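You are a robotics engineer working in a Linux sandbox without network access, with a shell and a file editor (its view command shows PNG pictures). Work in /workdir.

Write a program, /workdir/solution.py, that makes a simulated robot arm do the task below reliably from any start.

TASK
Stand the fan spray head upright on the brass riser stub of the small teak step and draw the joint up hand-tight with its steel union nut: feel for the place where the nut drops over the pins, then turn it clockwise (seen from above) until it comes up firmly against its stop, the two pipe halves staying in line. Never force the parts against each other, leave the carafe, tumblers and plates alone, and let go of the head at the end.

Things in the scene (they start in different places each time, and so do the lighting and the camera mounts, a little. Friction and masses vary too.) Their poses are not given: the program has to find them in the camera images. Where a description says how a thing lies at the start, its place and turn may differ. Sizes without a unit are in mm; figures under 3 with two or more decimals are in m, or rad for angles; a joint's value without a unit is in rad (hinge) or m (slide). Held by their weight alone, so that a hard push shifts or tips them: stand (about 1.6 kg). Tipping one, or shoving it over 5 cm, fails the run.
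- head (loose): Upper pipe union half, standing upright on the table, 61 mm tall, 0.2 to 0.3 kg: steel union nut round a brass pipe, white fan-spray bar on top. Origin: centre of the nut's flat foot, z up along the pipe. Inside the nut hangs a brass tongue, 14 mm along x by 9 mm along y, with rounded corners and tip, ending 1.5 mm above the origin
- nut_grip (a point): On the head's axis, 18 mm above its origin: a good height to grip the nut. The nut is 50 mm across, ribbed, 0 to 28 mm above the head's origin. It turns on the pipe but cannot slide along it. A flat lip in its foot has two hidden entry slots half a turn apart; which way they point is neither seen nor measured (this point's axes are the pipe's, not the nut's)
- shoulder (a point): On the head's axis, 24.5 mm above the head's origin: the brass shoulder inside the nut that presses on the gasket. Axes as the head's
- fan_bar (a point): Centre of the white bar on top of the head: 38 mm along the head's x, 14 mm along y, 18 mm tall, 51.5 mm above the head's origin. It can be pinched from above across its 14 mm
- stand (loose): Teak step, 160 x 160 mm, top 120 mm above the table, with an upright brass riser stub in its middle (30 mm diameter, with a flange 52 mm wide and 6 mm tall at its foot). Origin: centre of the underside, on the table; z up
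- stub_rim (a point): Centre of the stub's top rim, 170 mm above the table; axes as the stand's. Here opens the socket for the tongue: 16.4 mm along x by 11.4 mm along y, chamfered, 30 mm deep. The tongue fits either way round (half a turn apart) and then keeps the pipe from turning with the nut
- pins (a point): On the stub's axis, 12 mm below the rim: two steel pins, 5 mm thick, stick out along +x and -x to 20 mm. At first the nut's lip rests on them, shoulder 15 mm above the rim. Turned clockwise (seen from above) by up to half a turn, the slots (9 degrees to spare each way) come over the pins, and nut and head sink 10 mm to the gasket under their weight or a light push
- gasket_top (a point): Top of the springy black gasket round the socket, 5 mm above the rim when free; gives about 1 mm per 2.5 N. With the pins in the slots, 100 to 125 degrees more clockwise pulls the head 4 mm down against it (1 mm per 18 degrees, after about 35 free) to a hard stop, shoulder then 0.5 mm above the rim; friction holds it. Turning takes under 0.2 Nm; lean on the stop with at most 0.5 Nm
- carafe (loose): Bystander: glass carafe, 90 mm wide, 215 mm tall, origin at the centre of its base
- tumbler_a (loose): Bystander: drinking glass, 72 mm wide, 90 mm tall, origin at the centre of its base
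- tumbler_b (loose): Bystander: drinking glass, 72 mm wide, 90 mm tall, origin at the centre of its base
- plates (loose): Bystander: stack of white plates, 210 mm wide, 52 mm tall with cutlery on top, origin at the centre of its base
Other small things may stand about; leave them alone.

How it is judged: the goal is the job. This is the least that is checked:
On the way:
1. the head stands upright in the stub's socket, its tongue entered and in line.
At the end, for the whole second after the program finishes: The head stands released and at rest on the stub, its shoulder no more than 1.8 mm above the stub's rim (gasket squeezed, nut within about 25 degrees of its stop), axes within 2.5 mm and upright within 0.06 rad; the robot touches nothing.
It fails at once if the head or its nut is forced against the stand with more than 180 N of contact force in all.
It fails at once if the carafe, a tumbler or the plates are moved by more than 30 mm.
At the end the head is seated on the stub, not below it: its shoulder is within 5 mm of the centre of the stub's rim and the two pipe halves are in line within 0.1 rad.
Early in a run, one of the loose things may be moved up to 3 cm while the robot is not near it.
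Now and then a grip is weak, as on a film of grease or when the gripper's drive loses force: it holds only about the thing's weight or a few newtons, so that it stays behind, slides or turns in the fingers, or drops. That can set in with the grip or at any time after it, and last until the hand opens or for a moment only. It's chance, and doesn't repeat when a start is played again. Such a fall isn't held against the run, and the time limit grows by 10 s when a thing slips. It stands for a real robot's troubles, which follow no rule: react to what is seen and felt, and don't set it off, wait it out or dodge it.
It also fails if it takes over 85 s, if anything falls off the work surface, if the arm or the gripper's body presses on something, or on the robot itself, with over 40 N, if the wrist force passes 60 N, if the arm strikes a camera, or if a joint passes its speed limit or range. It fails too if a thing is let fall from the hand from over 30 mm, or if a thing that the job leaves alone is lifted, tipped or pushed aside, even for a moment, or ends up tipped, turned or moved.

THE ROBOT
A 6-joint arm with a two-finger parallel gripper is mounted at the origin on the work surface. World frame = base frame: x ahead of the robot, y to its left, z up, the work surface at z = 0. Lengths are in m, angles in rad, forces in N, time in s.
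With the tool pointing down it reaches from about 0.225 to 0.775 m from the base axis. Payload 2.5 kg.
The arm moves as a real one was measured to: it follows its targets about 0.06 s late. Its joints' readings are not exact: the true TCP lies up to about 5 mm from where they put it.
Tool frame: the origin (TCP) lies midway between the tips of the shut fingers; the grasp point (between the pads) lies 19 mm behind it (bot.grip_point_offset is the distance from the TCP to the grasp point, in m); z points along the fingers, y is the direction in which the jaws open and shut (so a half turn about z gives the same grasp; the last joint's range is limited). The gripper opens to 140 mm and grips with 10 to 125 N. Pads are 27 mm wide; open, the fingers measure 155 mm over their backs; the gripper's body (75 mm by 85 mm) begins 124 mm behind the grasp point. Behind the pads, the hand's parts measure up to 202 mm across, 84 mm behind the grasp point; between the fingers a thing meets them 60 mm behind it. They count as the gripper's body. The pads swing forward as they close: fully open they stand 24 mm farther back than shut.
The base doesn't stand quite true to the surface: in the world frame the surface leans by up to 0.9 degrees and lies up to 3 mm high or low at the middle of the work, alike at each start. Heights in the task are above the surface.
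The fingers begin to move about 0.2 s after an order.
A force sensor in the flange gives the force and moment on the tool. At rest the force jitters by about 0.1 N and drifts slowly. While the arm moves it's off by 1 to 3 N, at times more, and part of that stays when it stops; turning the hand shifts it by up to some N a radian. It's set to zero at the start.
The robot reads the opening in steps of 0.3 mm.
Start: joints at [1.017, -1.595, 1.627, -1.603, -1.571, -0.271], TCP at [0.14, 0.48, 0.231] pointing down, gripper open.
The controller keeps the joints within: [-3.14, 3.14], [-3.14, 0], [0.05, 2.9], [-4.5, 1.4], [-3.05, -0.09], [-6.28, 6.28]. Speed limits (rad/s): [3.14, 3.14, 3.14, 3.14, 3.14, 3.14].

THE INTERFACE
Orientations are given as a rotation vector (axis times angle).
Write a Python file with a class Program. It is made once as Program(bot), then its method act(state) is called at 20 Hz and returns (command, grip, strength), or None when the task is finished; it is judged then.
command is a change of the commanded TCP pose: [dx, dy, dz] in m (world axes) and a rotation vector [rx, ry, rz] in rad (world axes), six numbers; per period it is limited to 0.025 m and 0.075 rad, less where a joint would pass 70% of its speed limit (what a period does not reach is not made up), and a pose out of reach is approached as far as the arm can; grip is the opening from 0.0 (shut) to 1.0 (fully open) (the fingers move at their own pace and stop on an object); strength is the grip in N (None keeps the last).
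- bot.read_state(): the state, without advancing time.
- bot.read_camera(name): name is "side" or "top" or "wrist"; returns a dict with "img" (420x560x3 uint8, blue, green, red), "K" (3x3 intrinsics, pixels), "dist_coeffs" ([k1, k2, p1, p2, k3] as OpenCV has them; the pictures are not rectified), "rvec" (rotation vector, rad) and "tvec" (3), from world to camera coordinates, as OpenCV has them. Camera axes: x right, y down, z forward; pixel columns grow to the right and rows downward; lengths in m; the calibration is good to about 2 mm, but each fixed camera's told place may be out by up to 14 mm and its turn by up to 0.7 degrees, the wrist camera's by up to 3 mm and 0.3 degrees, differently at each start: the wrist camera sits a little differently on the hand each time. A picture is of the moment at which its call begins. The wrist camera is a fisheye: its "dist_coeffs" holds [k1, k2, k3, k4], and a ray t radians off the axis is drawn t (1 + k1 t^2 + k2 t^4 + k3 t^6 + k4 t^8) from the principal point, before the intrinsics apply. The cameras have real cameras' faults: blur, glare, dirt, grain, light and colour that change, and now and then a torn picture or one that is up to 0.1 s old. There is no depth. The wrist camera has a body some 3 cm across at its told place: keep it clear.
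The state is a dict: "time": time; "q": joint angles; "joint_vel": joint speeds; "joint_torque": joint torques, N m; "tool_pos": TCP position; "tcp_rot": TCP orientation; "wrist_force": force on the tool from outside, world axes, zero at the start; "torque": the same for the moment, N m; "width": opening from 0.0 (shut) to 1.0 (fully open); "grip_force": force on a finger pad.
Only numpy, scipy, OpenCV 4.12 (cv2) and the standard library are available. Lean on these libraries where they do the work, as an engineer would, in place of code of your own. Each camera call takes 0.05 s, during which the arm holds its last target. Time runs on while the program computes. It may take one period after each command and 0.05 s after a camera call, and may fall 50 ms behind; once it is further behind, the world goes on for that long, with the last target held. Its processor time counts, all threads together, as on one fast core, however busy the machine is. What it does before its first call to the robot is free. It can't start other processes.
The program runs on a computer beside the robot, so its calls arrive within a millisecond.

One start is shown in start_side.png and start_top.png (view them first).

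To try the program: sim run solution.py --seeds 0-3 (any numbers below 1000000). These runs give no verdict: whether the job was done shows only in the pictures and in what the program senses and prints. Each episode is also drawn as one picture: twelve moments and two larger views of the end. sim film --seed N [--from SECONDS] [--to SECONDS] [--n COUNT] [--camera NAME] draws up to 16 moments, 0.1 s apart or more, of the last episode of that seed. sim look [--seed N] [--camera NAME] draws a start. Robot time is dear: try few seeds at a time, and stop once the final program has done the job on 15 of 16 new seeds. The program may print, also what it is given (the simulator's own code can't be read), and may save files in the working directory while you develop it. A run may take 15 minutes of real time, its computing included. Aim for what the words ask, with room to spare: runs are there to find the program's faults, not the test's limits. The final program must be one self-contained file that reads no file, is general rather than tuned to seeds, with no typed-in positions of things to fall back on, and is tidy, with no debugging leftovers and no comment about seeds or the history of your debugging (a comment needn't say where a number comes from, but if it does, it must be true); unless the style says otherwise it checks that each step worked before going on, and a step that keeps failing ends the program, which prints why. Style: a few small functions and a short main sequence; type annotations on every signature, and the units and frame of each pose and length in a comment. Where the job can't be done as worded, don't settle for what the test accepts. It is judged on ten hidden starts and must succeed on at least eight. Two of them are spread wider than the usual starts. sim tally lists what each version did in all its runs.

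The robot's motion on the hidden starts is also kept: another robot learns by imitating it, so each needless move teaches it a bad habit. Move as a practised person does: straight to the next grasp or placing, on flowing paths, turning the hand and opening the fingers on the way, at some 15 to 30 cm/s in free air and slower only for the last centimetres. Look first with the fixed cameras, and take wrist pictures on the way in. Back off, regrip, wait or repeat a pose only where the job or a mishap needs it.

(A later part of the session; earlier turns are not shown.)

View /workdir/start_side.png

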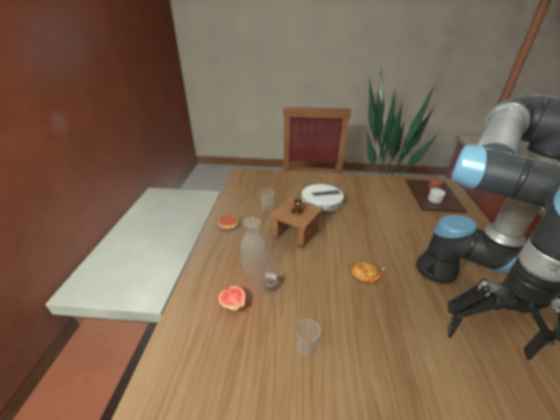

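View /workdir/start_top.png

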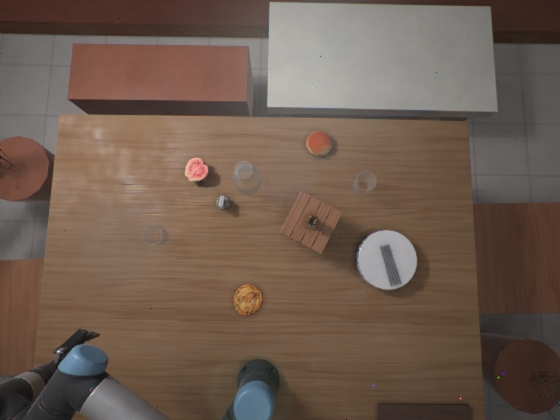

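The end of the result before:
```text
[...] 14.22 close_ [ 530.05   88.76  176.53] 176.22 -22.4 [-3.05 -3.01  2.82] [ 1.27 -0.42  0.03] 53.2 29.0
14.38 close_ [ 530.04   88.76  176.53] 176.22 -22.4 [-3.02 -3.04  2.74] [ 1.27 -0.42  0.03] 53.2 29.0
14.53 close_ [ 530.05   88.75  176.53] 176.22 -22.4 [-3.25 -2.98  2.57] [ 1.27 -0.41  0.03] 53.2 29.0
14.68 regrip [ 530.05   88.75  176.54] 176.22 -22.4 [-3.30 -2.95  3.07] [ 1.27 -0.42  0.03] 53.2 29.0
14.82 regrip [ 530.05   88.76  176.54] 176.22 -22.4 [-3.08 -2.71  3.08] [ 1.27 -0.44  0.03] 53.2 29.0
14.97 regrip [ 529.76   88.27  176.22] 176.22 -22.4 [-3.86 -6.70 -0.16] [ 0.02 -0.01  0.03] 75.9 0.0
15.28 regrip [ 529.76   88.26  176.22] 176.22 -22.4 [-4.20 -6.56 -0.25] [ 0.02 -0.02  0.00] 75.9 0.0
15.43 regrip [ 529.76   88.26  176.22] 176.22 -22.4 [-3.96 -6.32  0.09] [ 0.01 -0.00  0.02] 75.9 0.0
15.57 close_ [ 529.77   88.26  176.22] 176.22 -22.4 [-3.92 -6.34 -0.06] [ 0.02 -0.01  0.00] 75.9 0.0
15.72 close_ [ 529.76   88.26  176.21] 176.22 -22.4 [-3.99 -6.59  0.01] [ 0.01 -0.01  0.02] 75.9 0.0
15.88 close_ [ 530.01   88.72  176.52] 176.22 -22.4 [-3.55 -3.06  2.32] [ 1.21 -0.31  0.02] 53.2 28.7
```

View /workdir/pics/a.png

```bash
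cd /workdir && sim film --seed 23 --from 6.6 --to 12.5 --n 12 --camera side
```

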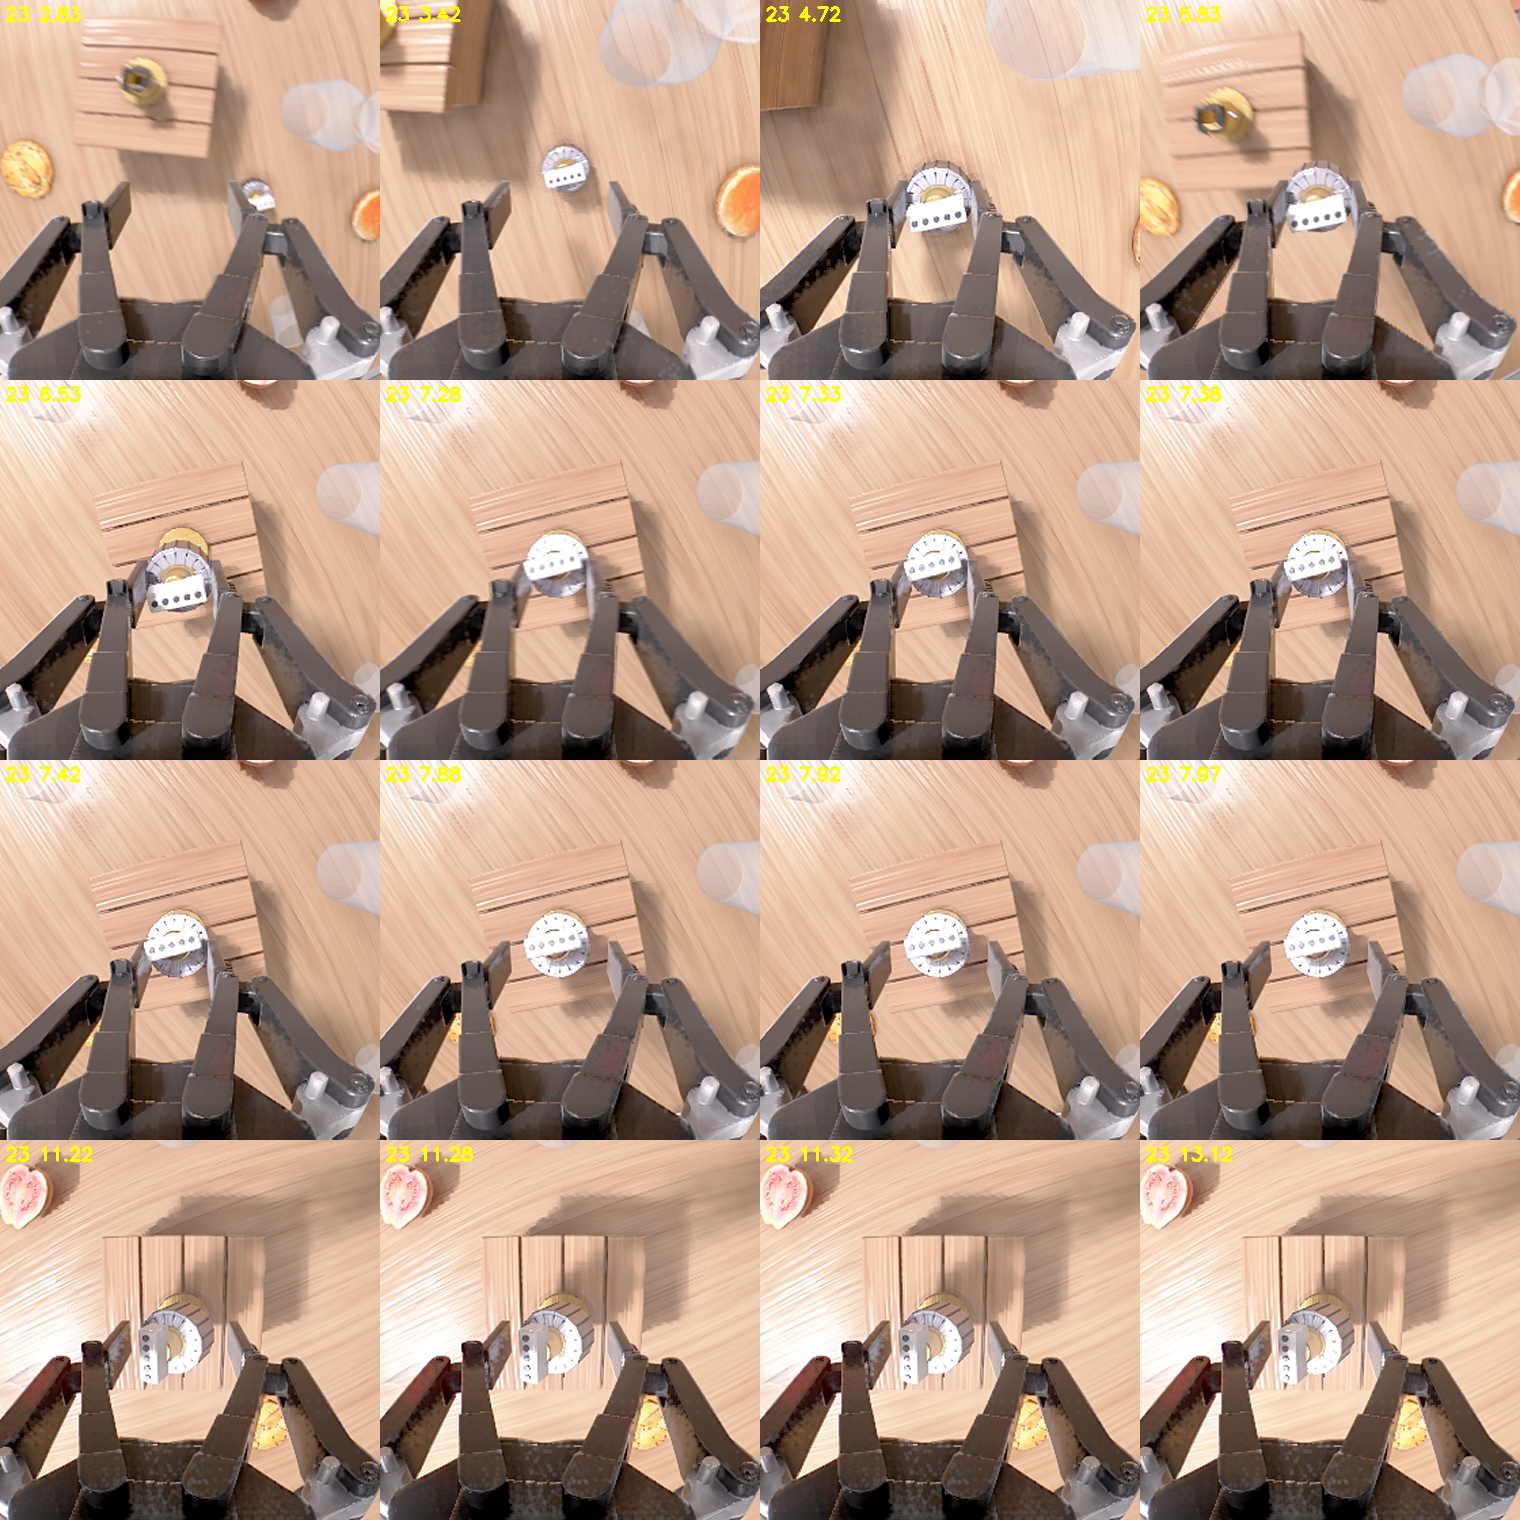

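```text
picture: /workdir/pics/part_2_23.png
```

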